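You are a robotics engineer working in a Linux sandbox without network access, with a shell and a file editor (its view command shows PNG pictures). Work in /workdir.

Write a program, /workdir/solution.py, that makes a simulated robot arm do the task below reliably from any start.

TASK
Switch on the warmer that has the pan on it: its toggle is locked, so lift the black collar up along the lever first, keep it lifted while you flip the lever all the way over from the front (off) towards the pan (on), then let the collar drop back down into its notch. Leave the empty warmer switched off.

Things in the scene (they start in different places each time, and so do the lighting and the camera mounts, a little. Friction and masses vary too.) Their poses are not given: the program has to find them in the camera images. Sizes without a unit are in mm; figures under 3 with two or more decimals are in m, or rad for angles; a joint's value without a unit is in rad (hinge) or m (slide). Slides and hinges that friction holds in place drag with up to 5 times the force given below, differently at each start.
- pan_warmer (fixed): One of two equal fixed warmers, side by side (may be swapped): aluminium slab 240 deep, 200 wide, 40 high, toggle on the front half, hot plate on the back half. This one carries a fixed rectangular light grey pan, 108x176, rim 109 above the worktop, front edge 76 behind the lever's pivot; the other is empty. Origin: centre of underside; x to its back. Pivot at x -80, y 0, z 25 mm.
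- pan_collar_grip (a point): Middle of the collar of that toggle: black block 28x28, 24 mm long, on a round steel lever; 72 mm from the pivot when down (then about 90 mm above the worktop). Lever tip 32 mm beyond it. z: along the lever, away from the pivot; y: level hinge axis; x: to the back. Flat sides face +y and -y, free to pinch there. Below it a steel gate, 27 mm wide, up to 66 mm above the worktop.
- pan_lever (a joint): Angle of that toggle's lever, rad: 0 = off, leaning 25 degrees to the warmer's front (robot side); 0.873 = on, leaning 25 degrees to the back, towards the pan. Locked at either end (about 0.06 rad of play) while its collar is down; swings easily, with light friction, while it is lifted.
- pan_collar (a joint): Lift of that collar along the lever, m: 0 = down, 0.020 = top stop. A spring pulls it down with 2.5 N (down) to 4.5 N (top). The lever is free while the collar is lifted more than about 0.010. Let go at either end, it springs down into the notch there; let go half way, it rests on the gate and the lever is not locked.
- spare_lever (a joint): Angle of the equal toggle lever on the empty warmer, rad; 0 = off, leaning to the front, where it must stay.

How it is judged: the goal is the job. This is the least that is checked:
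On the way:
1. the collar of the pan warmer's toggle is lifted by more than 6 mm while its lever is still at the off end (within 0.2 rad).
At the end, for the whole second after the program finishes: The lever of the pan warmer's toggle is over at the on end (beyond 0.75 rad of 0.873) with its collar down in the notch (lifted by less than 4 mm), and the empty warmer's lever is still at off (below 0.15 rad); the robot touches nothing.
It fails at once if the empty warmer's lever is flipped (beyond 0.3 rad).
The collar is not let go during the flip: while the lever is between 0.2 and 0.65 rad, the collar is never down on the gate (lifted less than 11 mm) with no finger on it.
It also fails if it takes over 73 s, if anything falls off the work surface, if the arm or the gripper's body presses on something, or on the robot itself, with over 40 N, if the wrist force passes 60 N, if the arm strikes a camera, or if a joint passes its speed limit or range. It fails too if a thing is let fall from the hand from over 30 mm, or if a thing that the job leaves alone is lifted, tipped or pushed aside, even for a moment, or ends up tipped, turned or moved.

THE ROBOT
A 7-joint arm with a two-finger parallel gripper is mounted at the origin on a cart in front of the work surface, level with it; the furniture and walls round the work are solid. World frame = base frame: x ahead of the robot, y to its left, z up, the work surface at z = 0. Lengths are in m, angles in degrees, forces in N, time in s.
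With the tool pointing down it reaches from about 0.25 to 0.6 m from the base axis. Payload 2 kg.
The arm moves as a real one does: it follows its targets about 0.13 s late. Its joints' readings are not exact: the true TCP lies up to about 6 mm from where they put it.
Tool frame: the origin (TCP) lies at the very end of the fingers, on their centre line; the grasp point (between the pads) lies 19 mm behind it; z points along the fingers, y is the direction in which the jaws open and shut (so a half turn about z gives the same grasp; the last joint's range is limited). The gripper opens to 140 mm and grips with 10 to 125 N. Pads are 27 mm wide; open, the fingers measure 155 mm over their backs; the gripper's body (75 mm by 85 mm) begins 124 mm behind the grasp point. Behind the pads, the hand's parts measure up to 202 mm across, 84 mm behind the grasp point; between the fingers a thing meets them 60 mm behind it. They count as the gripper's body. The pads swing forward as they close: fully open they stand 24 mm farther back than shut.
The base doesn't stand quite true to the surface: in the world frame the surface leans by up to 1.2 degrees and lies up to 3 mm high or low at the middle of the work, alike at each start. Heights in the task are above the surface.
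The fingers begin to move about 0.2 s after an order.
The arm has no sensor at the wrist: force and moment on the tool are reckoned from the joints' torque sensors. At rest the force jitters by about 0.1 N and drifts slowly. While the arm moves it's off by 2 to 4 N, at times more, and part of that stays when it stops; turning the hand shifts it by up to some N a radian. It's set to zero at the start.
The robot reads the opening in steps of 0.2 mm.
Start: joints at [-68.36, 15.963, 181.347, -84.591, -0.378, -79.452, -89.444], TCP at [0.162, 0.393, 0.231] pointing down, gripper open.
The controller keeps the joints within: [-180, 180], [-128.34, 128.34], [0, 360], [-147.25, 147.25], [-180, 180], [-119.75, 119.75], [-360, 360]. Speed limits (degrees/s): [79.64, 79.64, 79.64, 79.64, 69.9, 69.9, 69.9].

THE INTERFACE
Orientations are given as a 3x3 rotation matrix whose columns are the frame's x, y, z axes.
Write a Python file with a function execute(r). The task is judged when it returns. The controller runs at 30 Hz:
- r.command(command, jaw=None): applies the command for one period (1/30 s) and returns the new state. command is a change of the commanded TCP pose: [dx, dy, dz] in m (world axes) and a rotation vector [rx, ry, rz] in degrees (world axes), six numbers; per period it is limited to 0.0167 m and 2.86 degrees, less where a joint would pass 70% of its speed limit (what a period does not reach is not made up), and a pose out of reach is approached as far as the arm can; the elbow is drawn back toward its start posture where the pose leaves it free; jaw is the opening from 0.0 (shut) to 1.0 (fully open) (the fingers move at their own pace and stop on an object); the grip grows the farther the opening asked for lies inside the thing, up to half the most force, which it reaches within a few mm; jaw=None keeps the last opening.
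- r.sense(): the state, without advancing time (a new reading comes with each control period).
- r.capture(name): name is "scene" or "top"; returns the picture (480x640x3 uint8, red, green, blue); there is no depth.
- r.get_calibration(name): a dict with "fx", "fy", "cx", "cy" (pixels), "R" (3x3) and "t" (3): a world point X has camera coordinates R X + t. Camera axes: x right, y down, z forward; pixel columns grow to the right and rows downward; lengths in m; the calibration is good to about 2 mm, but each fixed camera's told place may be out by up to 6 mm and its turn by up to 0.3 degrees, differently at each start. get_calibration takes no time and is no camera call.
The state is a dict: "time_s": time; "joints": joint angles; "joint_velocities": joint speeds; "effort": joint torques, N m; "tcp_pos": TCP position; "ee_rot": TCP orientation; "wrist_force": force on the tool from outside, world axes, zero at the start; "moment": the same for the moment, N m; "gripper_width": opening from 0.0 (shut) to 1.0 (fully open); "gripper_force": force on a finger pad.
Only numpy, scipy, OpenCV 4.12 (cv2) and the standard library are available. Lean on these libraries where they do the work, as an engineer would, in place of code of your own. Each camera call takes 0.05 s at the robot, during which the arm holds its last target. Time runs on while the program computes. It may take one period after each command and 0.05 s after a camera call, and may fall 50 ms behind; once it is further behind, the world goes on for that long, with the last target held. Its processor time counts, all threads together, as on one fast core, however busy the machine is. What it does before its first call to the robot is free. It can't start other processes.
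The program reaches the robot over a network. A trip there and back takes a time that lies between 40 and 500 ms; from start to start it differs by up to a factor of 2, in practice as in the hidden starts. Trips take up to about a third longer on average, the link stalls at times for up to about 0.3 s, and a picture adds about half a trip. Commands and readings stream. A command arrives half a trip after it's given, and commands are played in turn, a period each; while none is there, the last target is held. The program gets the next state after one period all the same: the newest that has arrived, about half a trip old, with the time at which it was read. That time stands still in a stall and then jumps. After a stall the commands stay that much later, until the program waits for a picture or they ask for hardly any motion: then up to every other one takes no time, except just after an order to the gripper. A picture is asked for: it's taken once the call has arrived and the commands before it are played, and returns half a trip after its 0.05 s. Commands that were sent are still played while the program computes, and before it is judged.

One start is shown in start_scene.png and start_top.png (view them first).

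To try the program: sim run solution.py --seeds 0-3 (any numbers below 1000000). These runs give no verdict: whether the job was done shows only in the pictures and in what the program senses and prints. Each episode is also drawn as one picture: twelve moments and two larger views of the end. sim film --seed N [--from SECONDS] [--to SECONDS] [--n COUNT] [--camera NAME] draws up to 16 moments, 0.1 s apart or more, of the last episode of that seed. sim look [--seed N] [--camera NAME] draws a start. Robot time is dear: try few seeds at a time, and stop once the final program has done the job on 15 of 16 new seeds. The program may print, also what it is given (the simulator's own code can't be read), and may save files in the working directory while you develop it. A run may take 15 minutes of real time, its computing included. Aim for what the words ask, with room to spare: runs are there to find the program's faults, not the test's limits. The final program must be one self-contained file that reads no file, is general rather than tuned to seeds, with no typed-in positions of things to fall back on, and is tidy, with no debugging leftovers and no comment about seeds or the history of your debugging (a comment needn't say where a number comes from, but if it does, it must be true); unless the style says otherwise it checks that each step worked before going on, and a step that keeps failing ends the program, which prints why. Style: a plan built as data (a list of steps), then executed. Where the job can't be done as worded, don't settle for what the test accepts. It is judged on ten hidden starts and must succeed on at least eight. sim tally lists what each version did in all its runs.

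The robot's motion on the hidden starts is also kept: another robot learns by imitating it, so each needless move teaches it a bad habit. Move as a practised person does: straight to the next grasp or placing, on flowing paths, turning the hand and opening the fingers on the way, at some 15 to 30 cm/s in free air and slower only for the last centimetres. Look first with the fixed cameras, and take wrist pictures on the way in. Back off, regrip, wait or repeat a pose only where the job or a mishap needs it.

View /workdir/start_scene.png

View /workdir/start_top.png

```bash
cd /workdir; ls -la; sim --help; sim run --help; sim look --help; sim film --help; nproc
```

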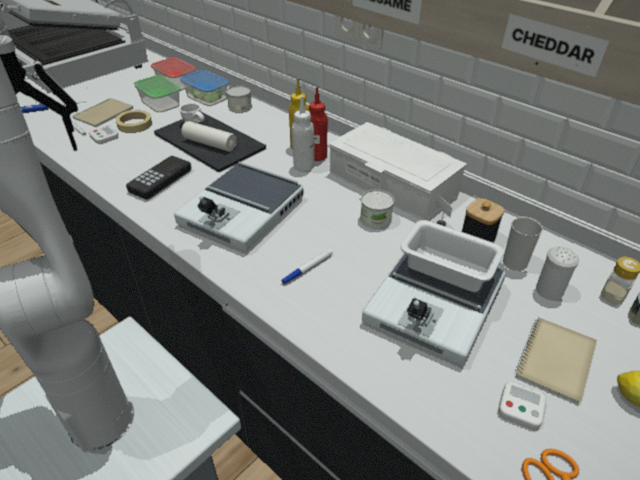

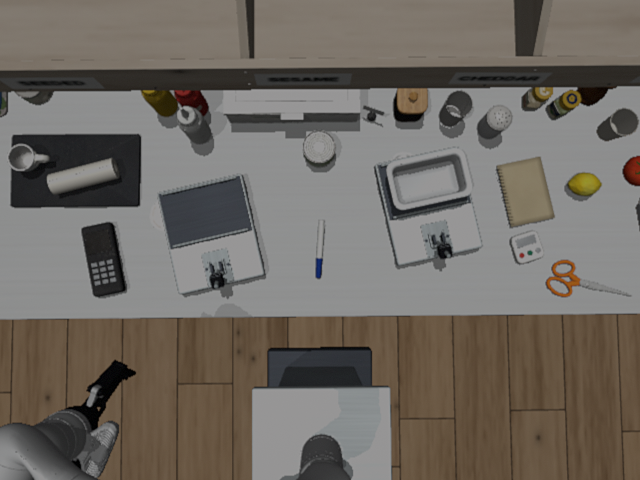

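```text
total 824
drwxr-xr-x  3 agent agent   4096 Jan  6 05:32 .
drwxr-xr-x 23 root  root    4096 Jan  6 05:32 ..
drwxr-xr-x  2 agent agent   4096 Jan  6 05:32 pics
-rw-r--r--  1 agent agent 505583 Jan  1  1970 start_scene.png
-rw-r--r--  1 agent agent 321994 Jan  1  1970 start_top.png
usage: sim [-h] {run,look,film,tally} ...

positional arguments:
  {run,look,film,tally}

options:
  -h, --help            show this help message and exit
usage: sim run [-h] [--seeds SEEDS] [--film] program

positional arguments:
  program

options:
  -h, --help     show this help message and exit
  --seeds SEEDS
  --film
usage: sim look [-h] [--seed SEED] [--camera CAMERA]

options:
  -h, --help       show this help message and exit
  --seed SEED
  --camera CAMERA
usage: sim film [-h] [--seed SEED] [--from START] [--to STOP] [--n N]
                [--camera CAMERA]

options:
  -h, --help       show this help message and exit
  --seed SEED
  --from START
  --to STOP
  --n N
  --camera CAMERA
4
```

```bash
cd /workdir; mkdir -p data; cat > grab.py <<'E'
import numpy as np, cv2, pickle, time, glob
def execute(r):
    s=r.sense()
    d={n:(r.capture(n), r.get_calibration(n)) for n in ("scene","top")}
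    d['s']=s
    k=len(glob.glob('/workdir/data/*.pkl'))
    import os
    name='/workdir/data/g_%d.pkl'%(int(d['top'][0].astype(int).sum()))
    pickle.dump(d,open(name,'wb'))
    print(name, s, d['scene'][1], d['top'][1], r.sense()['time_s'])
E
time sim run grab.py --seeds 0-1; ls pics data; time sim look --seed 5; sim tally
```

```text
seed 0: ran (2.24 s)
  peaks (forces smoothed over 0.04 s; joint_speed as a share of its limit): {'wrist_N': 0.02, 'joint_speed': 0.0}
  printed:
    /workdir/data/g_107756308.pkl {'time_s': 0.0, 'joints': array([-68.35996589,  15.9625158 , 181.34760165, -84.59128136,
            -0.37819405, -79.4528544 , -89.44372984]), 'joint_velocities': array([-0.12451794, -0.04422428, -0.09670925, -0.01203724,  0.05757861,
            0.17706189,  0.01553523]), 'effort': array([ 4.19694425e-04, -1.46842386e+01, -4.37991839e-02,  9.21216551e+00,
           -2.21805384e-03,  6.91812274e-02,  2.19636980e-02]), 'tcp_pos': array([0.16229312, 0.39278711, 0.23118885]), 'ee_rot': array([[ 3.81855505e-01,  9.24222036e-01, -3.50482915e-05],
           [ 9.24222036e-01, -3.81855506e-01, -2.75592668e-05],
           [-3.88542647e-05, -2.18687455e-05, -9.99999999e-01]]), 'wrist_force': array([0., 0., 0.]), 'moment': array([-0.00288043, -0.00186317, -0.00433262]), 'gripper_force': 0.0, 'gripper_width': 0.9996999999999999} {'fx': 522.4849521791073, 'fy': 522.4849521791073, 'cx': 326.0761030299136, 'cy': 241.01145967697815, 'R': array([[ 0.67756487, -0.73513109, -0.02209355],
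           [-0.48893679, -0.42780201, -0.76021461],
           [ 0.54940573,  0.52589707, -0.64929625]]), 't': array([-0.33246371,  0.2785332 ,  0.84660161])} {'fx': 603.5882277131556, 'fy': 603.5882277131556, 'cx': 316.7769035720904, 'cy': 246.03070287099925, 'R': array([[ 0.00273407, -0.99990857,  0.01324279],
           [-0.99819541, -0.00352331, -0.05994588],
           [ 0.05998706, -0.013055  , -0.99811378]]), 't': array([0.00474474, 0.4983945 , 1.36457549])} 0.8
seed 1: ran (2.17 s)
  peaks (forces smoothed over 0.04 s; joint_speed as a share of its limit): {'wrist_N': 0.02, 'joint_speed': 0.0}
  printed:
    /workdir/data/g_101350883.pkl {'time_s': 0.0, 'joints': array([-68.35950594,  15.96293733, 181.34696021, -84.59173919,
            -0.37806412, -79.4516378 , -89.44463897]), 'joint_velocities': array([-0.10669035,  0.00105141,  0.13588622,  0.09342987,  0.07288193,
            0.08452281,  0.05046272]), 'effort': array([ 3.63761276e-03, -1.46602942e+01, -3.22882530e-02,  9.24066860e+00,
            1.91112857e-02,  7.83775425e-02,  2.15887936e-02]), 'tcp_pos': array([0.16229443, 0.39279123, 0.23118327]), 'ee_rot': array([[ 3.81867306e-01,  9.24217160e-01, -3.33866251e-05],
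           [ 9.24217160e-01, -3.81867307e-01, -2.19474858e-05],
           [-3.30335037e-05, -2.24754646e-05, -9.99999999e-01]]), 'wrist_force': array([0., 0., 0.]), 'moment': array([ 0.00427548, -0.00978209,  0.00289413]), 'gripper_force': 0.0, 'gripper_width': 0.9996999999999999} {'fx': 522.4849521791073, 'fy': 522.4849521791073, 'cx': 326.0761030299136, 'cy': 241.01145967697815, 'R': array([[ 0.68409593, -0.72939162,  0.00079043],
           [-0.46896021, -0.44066697, -0.76543383],
           [ 0.55864933,  0.52325949, -0.64351413]]), 't': array([-0.34341375,  0.29470265,  0.824526  ])} {'fx': 603.5882277131556, 'fy': 603.5882277131556, 'cx': 316.7769035720904, 'cy': 246.03070287099925, 'R': array([[-0.01922745, -0.99966084,  0.01756473],
           [-0.99918796,  0.01859026, -0.03574675],
           [ 0.03540809, -0.01823779, -0.99920651]]), 't': array([-0.00281595,  0.46437963,  1.37189792])} 0.7167
2 run
data:
g_101350883.pkl
g_107756308.pkl

pics:
picture: /workdir/pics/look_1.png
version 1, grab.py: 2 runs, on seeds 0-1; peak wrist force 0 N, highest fall 0 mm
The program as it stands hasn't run.

real	0m4.239s
user	0m0.017s
sys	0m0.007s

real	0m2.083s
user	0m0.024s
sys	0m0.000s
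```

```bash
cd /workdir; sed -i 's/^    print(name.*/    print(name)/' grab.py; sim run grab.py --seeds 2-11 | grep -E "seed|pkl"; python3 -c "
import pickle,glob,cv2,os,numpy as np
fs=sorted(glob.glob('data/g_*.pkl'),key=os.path.getmtime)
print(fs)
"
```

View /workdir/pics/look_1.png

```text
seed 2: ran (2.58 s)
    /workdir/data/g_107673613.pkl
seed 3: ran (2.77 s)
    /workdir/data/g_105352544.pkl
seed 4: ran (2.18 s)
    /workdir/data/g_109268807.pkl
seed 5: ran (2.15 s)
    /workdir/data/g_105885076.pkl
seed 6: ran (2.14 s)
    /workdir/data/g_95813582.pkl
seed 7: ran (2.18 s)
    /workdir/data/g_92309339.pkl
seed 8: ran (2.18 s)
    /workdir/data/g_108585535.pkl
seed 9: ran (2.74 s)
    /workdir/data/g_107007961.pkl
seed 10: ran (2.17 s)
    /workdir/data/g_110068099.pkl
seed 11: ran (2.46 s)
    /workdir/data/g_107338041.pkl
['data/g_101350883.pkl', 'data/g_107756308.pkl', 'data/g_105885076.pkl', 'data/g_107673613.pkl', 'data/g_105352544.pkl', 'data/g_109268807.pkl', 'data/g_95813582.pkl', 'data/g_108585535.pkl', 'data/g_92309339.pkl', 'data/g_107007961.pkl', 'data/g_110068099.pkl', 'data/g_107338041.pkl']
```

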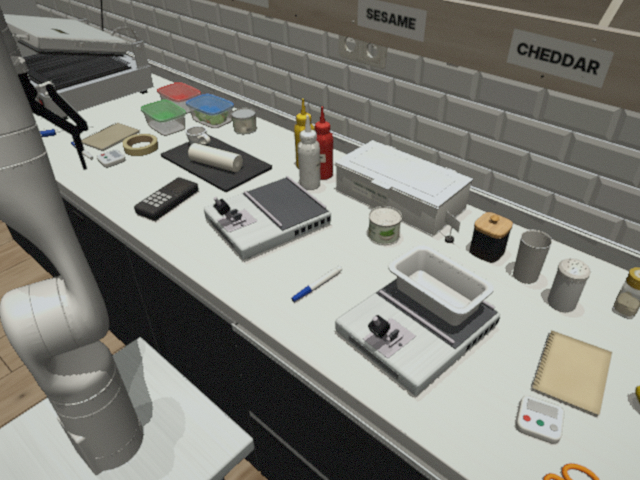

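```bash
cd /workdir; i=0; for n in 107756308 101350883 107673613 105352544 109268807 105885076 95813582 92309339 108585535 107007961 110068099 107338041; do mv data/g_$n.pkl data/s$i.pkl; i=$((i+1)); done
python3 -c "
import pickle,glob,cv2,os,numpy as np
D=[pickle.load(open('data/s%d.pkl'%i,'rb')) for i in range(12)]
T=[d['top'][0][110:340,110:530] for d in D]
cv2.imwrite('m_top.png',np.vstack([np.hstack(T[i:i+3]) for i in range(0,12,3)])[...,::-1])
T=[d['scene'][0][130:410,140:560] for d in D]
cv2.imwrite('m_sc.png',np.vstack([np.hstack(T[i:i+3]) for i in range(0,12,3)])[...,::-1])
for d in D:
  print([np.round(-d[n][1]['R'].T@d[n][1]['t'],3) for n in ('scene','top')])
"
```

View /workdir/m_top.png

View /workdir/m_sc.png

```text
[array([-0.104, -0.57 ,  0.754]), array([0.416, 0.024, 1.392])]
[array([-0.087, -0.552,  0.756]), array([0.415, 0.014, 1.387])]
[array([-0.108, -0.571,  0.763]), array([0.402, 0.006, 1.417])]
[array([-0.099, -0.559,  0.767]), array([0.417, 0.006, 1.411])]
[array([-0.092, -0.548,  0.778]), array([0.418, 0.012, 1.384])]
[array([-0.097, -0.543,  0.755]), array([0.392, 0.012, 1.414])]
[array([-0.086, -0.542,  0.779]), array([ 0.4  , -0.006,  1.415])]
[array([-0.118, -0.564,  0.751]), array([0.417, 0.022, 1.384])]
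[array([-0.118, -0.551,  0.774]), array([0.391, 0.019, 1.406])]
[array([-0.107, -0.538,  0.754]), array([0.39 , 0.007, 1.412])]
[array([-0.117, -0.549,  0.753]), array([0.405, 0.009, 1.418])]
[array([-0.116, -0.546,  0.775]), array([0.393, 0.01 , 1.386])]
```

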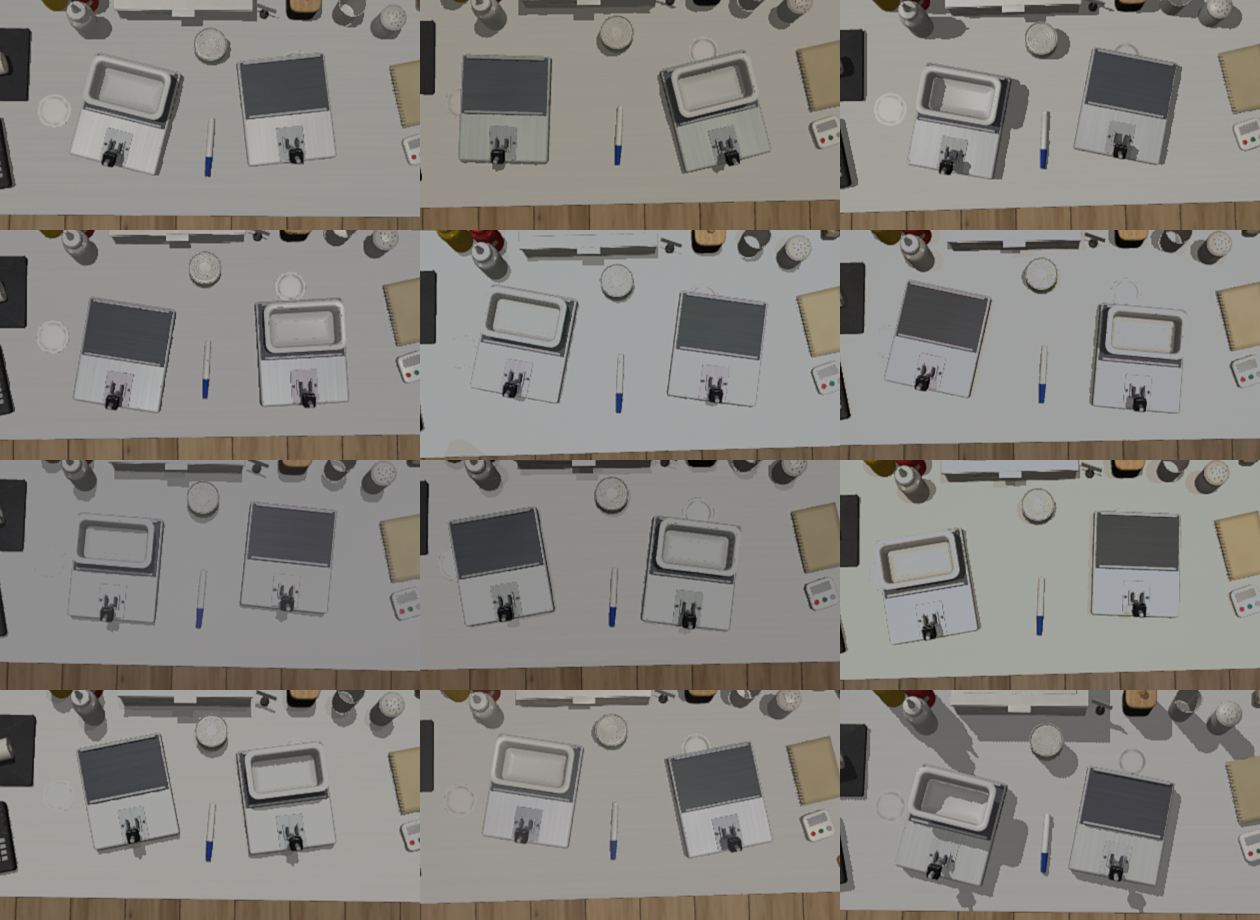

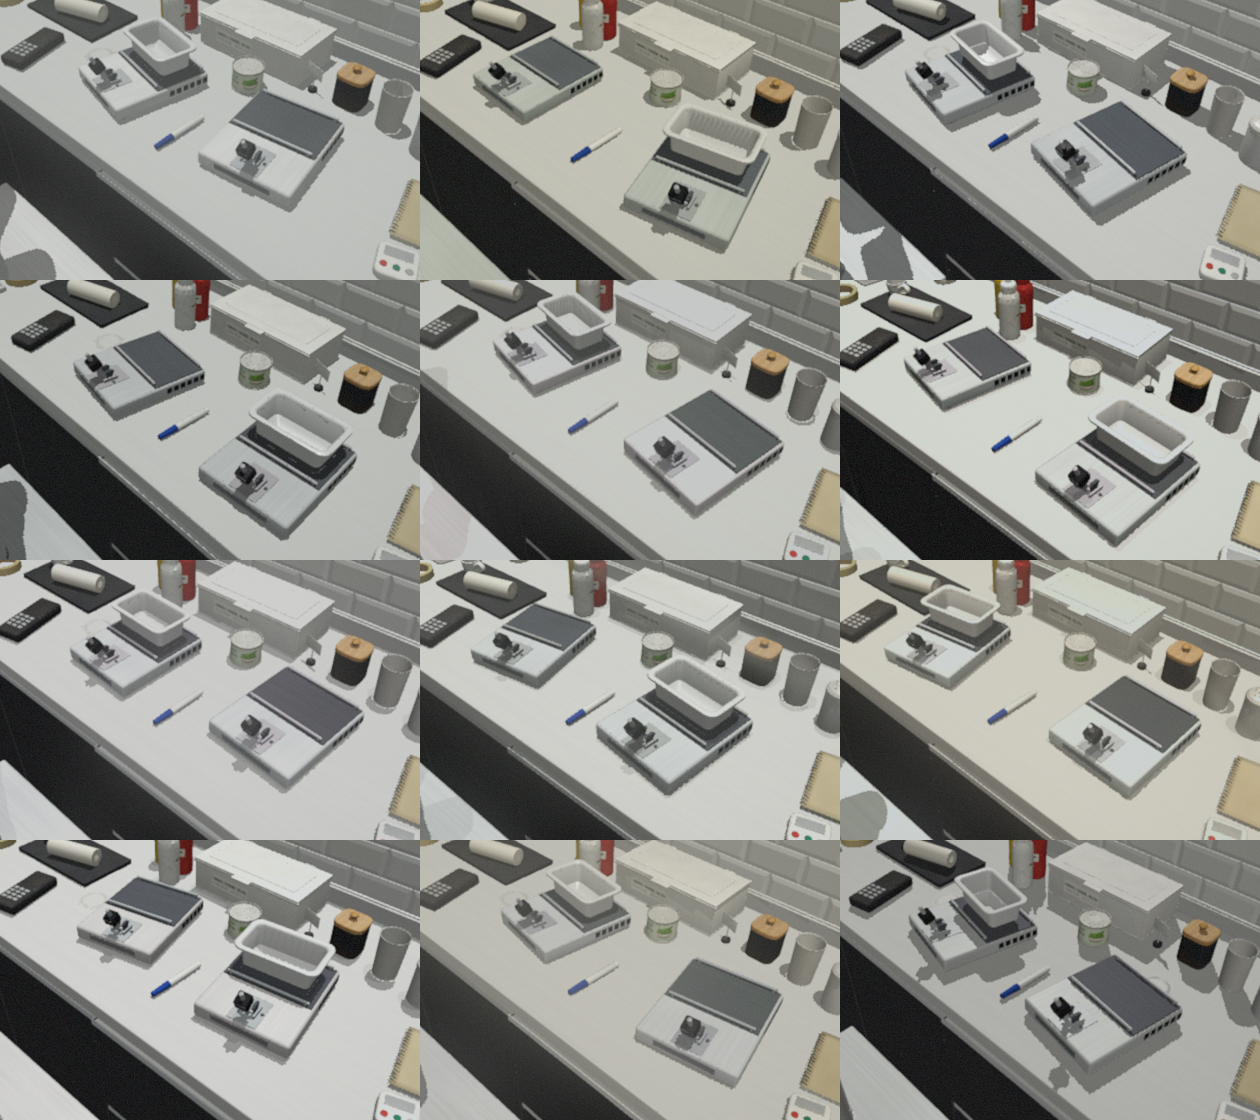

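```bash
cd /workdir; python3 -c "
import pickle,glob,cv2,os,numpy as np
D=[pickle.load(open('data/s%d.pkl'%i,'rb')) for i in range(12)]
z=lambda a,k:cv2.resize(a,None,fx=k,fy=k,interpolation=cv2.INTER_CUBIC)
a=z(D[3]['top'][0][160:300,175:475],4)
b=z(D[3]['scene'][0][170:390,200:500],4)
cv2.imwrite('z.png',np.vstack([a,b])[...,::-1])
L=[z(D[3]['scene'][0][300:360,360:430],9),z(D[5]['scene'][0][305:365,355:425],9)]
M=[z(D[3]['top'][0][240:300,385:455],9),z(D[9]['scene'][0][270:330,355:425],9)]
cv2.imwrite('z2.png',np.vstack([np.hstack(L),np.hstack(M)])[...,::-1])
"
```

View /workdir/z.png

View /workdir/z2.png

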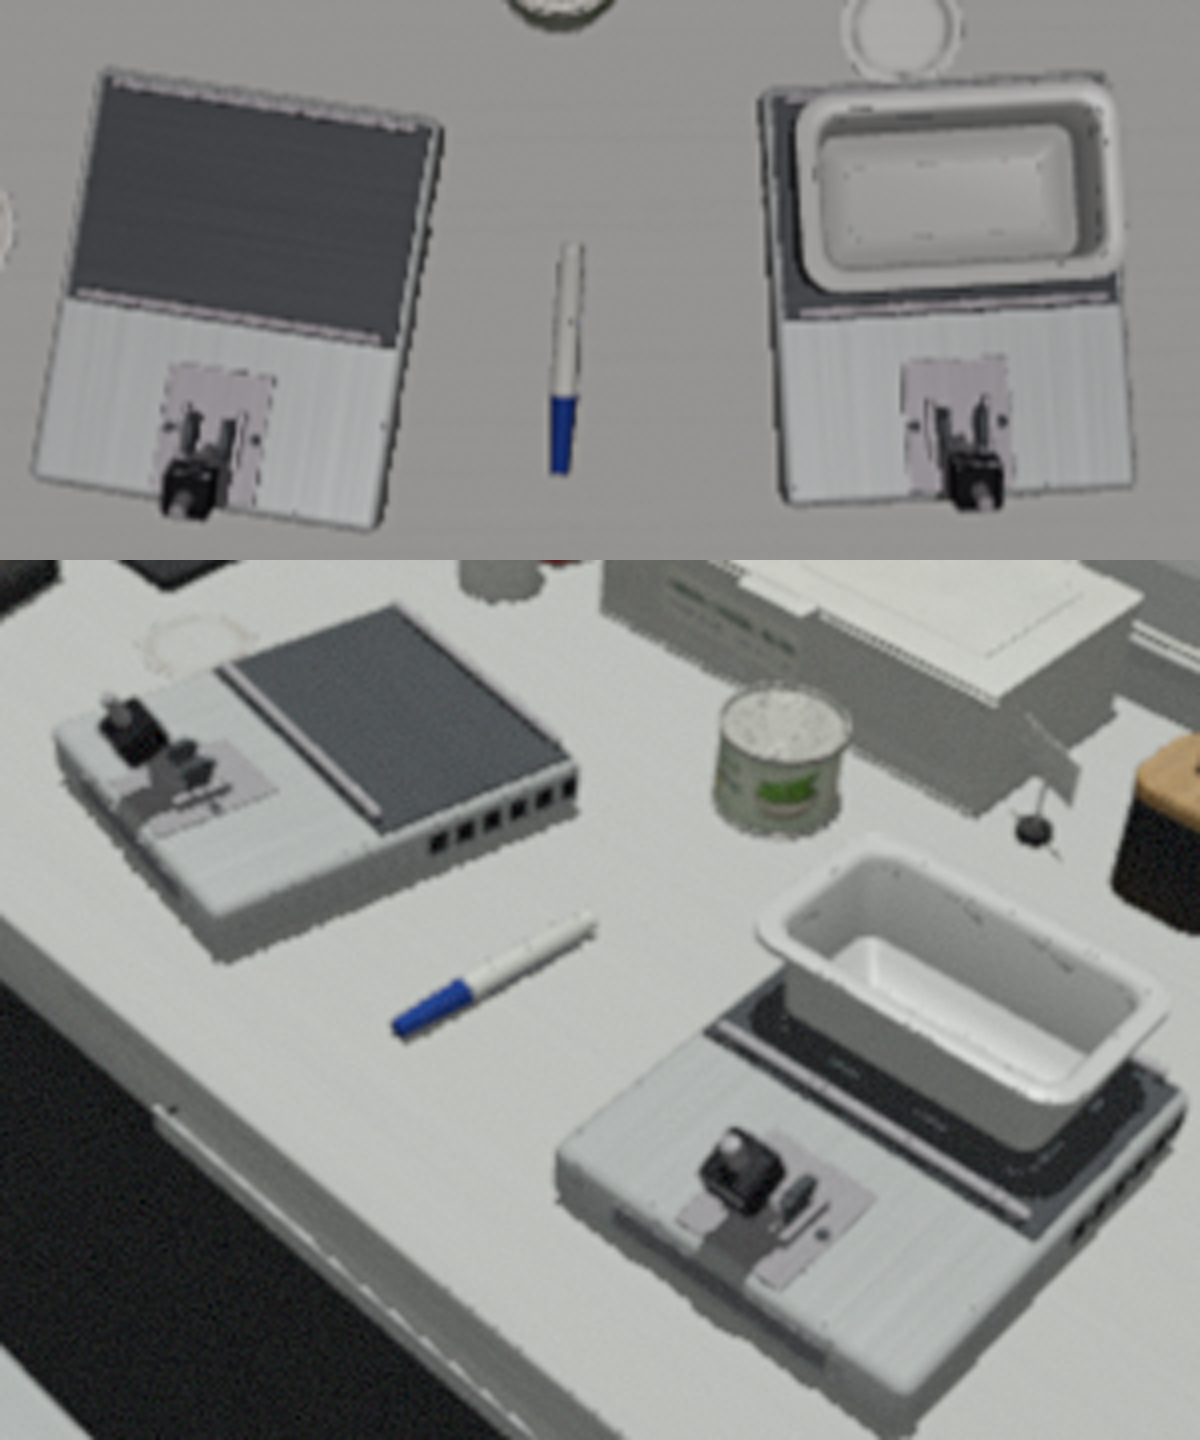

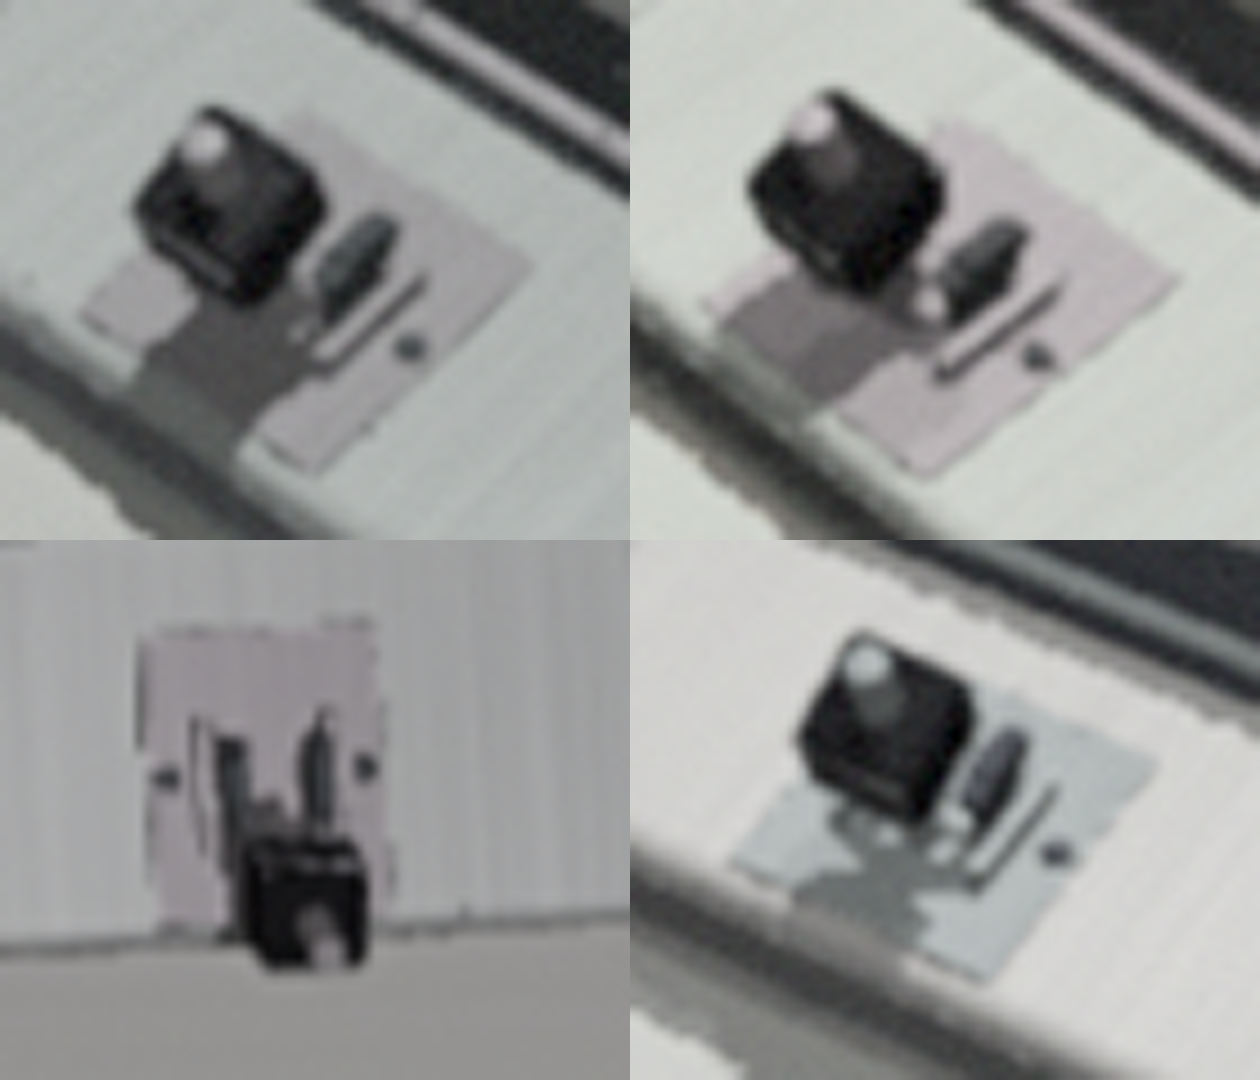

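```bash
cd /workdir; cat > p0.py <<'E'
import pickle,cv2,numpy as np,time
from scipy.ndimage import map_coordinates
D=[pickle.load(open('data/s%d.pkl'%i,'rb')) for i in range(12)]
def proj(c,X):
    P=X@c['R'].T+c['t']
    return np.stack([c['fx']*P[...,0]/P[...,2]+c['cx'],c['fy']*P[...,1]/P[...,2]+c['cy']],-1)
def back(c,uv,z):
    d=c['R'].T@np.array([(uv[0]-c['cx'])/c['fx'],(uv[1]-c['cy'])/c['fy'],1]);o=-c['R'].T@c['t']
    return o+d*(z-o[2])/d[2]
def Rz(a): return np.array([[np.cos(a),-np.sin(a),0],[np.sin(a),np.cos(a),0],[0,0,1]])
def samp(g,uv): return map_coordinates(g,[uv[...,1],uv[...,0]],order=1,mode='nearest')
out=[]
col=np.array([-.08-.072*np.sin(.436),0,.09])
if __name__=='__main__':
  E=[];Pn=[]
  for d in D:
    im,c=d['top'];g=cv2.cvtColor(im,cv2.COLOR_RGB2GRAY).astype('f4')
    L=np.log(g+10)
    resp=cv2.GaussianBlur(L,(0,0),12)-cv2.GaussianBlur(L,(0,0),4)
    pk=np.argwhere((resp==cv2.dilate(resp,np.ones((21,21))))&(resp>.25))
    C=[]
    for v,u in pk:
        X=back(c,(u,v),.09)
        if not(.25<np.hypot(*X[:2])<.7 and X[0]>.2):continue
        ys=np.linspace(-.085,.085,18)
        best=[]
        for a in np.radians(np.arange(-40,41,1.)):
          for dx in np.arange(-.02,0.0,.002):
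            o=X-Rz(a)@col
            f=lambda x:samp(L,proj(c,o+np.stack([ys*0+x,ys,ys*0+.043],1)@Rz(a).T))
            best.append((np.percentile(f(dx-.003)-f(dx+.001),25),a,dx))
        s,a,dx=max(best);C.append((s*resp[v,u],s,resp[v,u],np.degrees(a),dx,*X[:2]))
    C.sort(reverse=True);print(np.round(C[:3],3))
    for q in C[:2]:
        a=np.radians(q[3]);o=np.array([q[5],q[6],.09])-Rz(a)@col
        xx,yy=np.meshgrid(np.arange(.15,-.15,-.0005),np.arange(.13,-.13,-.0005),indexing='ij')
        uv=proj(c,o+np.stack([xx,yy,xx*0+.043],-1)@Rz(a).T).astype('f4')
        w=cv2.remap(im,uv[...,0],uv[...,1],cv2.INTER_CUBIC)
        (E if w[150:200,200:300].mean()<.65*w[380:420,100:150].mean() else Pn).append(w)
  print(len(E),len(Pn))
  cv2.imwrite('z.png',np.hstack([np.mean(E,0),np.mean(Pn,0)])[...,::-1]*1.3)
E
python3 p0.py
```

View /workdir/z.png

```text
[[ 4.25e-01  4.63e-01  9.19e-01 -1.40e+01 -1.20e-02  4.46e-01  2.13e-01]
 [ 3.71e-01  4.30e-01  8.63e-01  7.00e+00 -1.00e-02  4.53e-01 -1.83e-01]
 [ 1.00e-02  3.30e-02  2.91e-01 -8.00e+00 -4.00e-03  6.54e-01 -2.31e-01]]
[[ 6.64e-01  7.46e-01  8.90e-01  1.30e+01 -8.00e-03  4.10e-01 -2.32e-01]
 [ 3.33e-01  3.91e-01  8.53e-01 -3.00e+00 -8.00e-03  4.24e-01  2.64e-01]
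 [ 7.10e-02  2.27e-01  3.13e-01 -1.00e+00 -1.80e-02  6.48e-01  2.50e-02]]
[[ 4.27e-01  5.18e-01  8.25e-01 -1.30e+01 -1.00e-02  4.43e-01 -1.68e-01]
 [ 4.20e-01  4.63e-01  9.07e-01 -1.20e+01 -8.00e-03  4.17e-01  2.15e-01]
 [ 1.15e-01  1.89e-01  6.07e-01  1.40e+01 -2.00e-03  5.16e-01  4.59e-01]]
[[ 3.94e-01  4.36e-01  9.03e-01 -1.00e+01 -1.00e-02  4.00e-01  1.97e-01]
 [ 3.79e-01  4.23e-01  8.95e-01  3.00e+00 -1.00e-02  3.99e-01 -2.25e-01]
 [ 4.00e-03  7.00e-03  5.48e-01  2.20e+01 -2.00e-03  5.11e-01  4.52e-01]]
[[ 7.65e-01  8.35e-01  9.15e-01 -1.20e+01 -1.00e-02  4.57e-01  2.34e-01]
 [ 4.02e-01  4.55e-01  8.84e-01 -1.00e+01 -1.00e-02  4.32e-01 -2.00e-01]
 [ 1.21e-01  4.14e-01  2.92e-01  0.00e+00 -2.00e-03  6.46e-01 -3.00e-03]]
[[ 4.57e-01  4.92e-01  9.29e-01 -1.30e+01 -1.20e-02  4.53e-01  2.63e-01]
 [ 4.02e-01  4.41e-01  9.11e-01 -6.00e+00 -1.00e-02  3.98e-01 -2.07e-01]
 [ 1.90e-01  6.64e-01  2.86e-01  0.00e+00 -4.00e-03  6.52e-01  1.00e-02]]
[[ 2.25e-01  4.17e-01  5.40e-01 -3.00e+00 -1.80e-02  4.30e-01  2.00e-01]
 [ 1.86e-01  3.71e-01  5.02e-01 -4.00e+00 -8.00e-03  4.64e-01 -1.90e-01]
 [ 6.50e-02  1.39e-01  4.69e-01  1.60e+01 -2.00e-03  5.10e-01  4.57e-01]]
[[ 4.54e-01  4.70e-01  9.66e-01  9.00e+00 -1.60e-02  4.38e-01  2.28e-01]
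 [ 4.36e-01  4.63e-01  9.42e-01 -8.00e+00 -8.00e-03  4.17e-01 -1.57e-01]
 [ 1.36e-01  4.54e-01  2.99e-01 -1.00e+00 -2.00e-03  6.55e-01  7.00e-03]]
[[ 5.31e-01  5.82e-01  9.13e-01 -4.00e+00 -1.00e-02  4.54e-01 -2.15e-01]
 [ 4.14e-01  4.61e-01  8.98e-01  8.00e+00 -1.00e-02  4.17e-01  2.37e-01]
 [ 1.31e-01  4.99e-01  2.63e-01  0.00e+00 -2.00e-03  6.50e-01  3.00e-03]]
[[ 5.94e-01  6.92e-01  8.59e-01  8.00e+00 -8.00e-03  4.49e-01 -1.81e-01]
 [ 5.01e-01  6.02e-01  8.32e-01  1.20e+01 -1.80e-02  4.63e-01  1.69e-01]
 [ 1.21e-01  2.26e-01  5.38e-01  1.50e+01 -4.00e-03  5.17e-01  4.61e-01]]
[[ 2.65e-01  3.86e-01  6.85e-01  1.00e+01 -1.20e-02  4.32e-01 -2.59e-01]
 [ 1.52e-01  2.87e-01  5.30e-01 -1.00e+01 -1.20e-02  4.65e-01  2.05e-01]
 [ 3.10e-02  1.08e-01  2.83e-01 -1.00e+00 -2.00e-03  4.61e-01  4.53e-01]]
[[ 4.65e-01  5.58e-01  8.34e-01 -1.40e+01 -1.00e-02  3.95e-01  2.32e-01]
 [ 3.81e-01  4.99e-01  7.63e-01 -1.10e+01 -1.00e-02  3.99e-01 -1.53e-01]
 [ 1.23e-01  2.20e-01  5.60e-01  1.50e+01 -2.00e-02  5.00e-01  4.55e-01]]
12 12
[ WARN:0@12.598] global loadsave.cpp:1063 imwrite_ Unsupported depth image for selected encoder is fallbacked to CV_8U.
```

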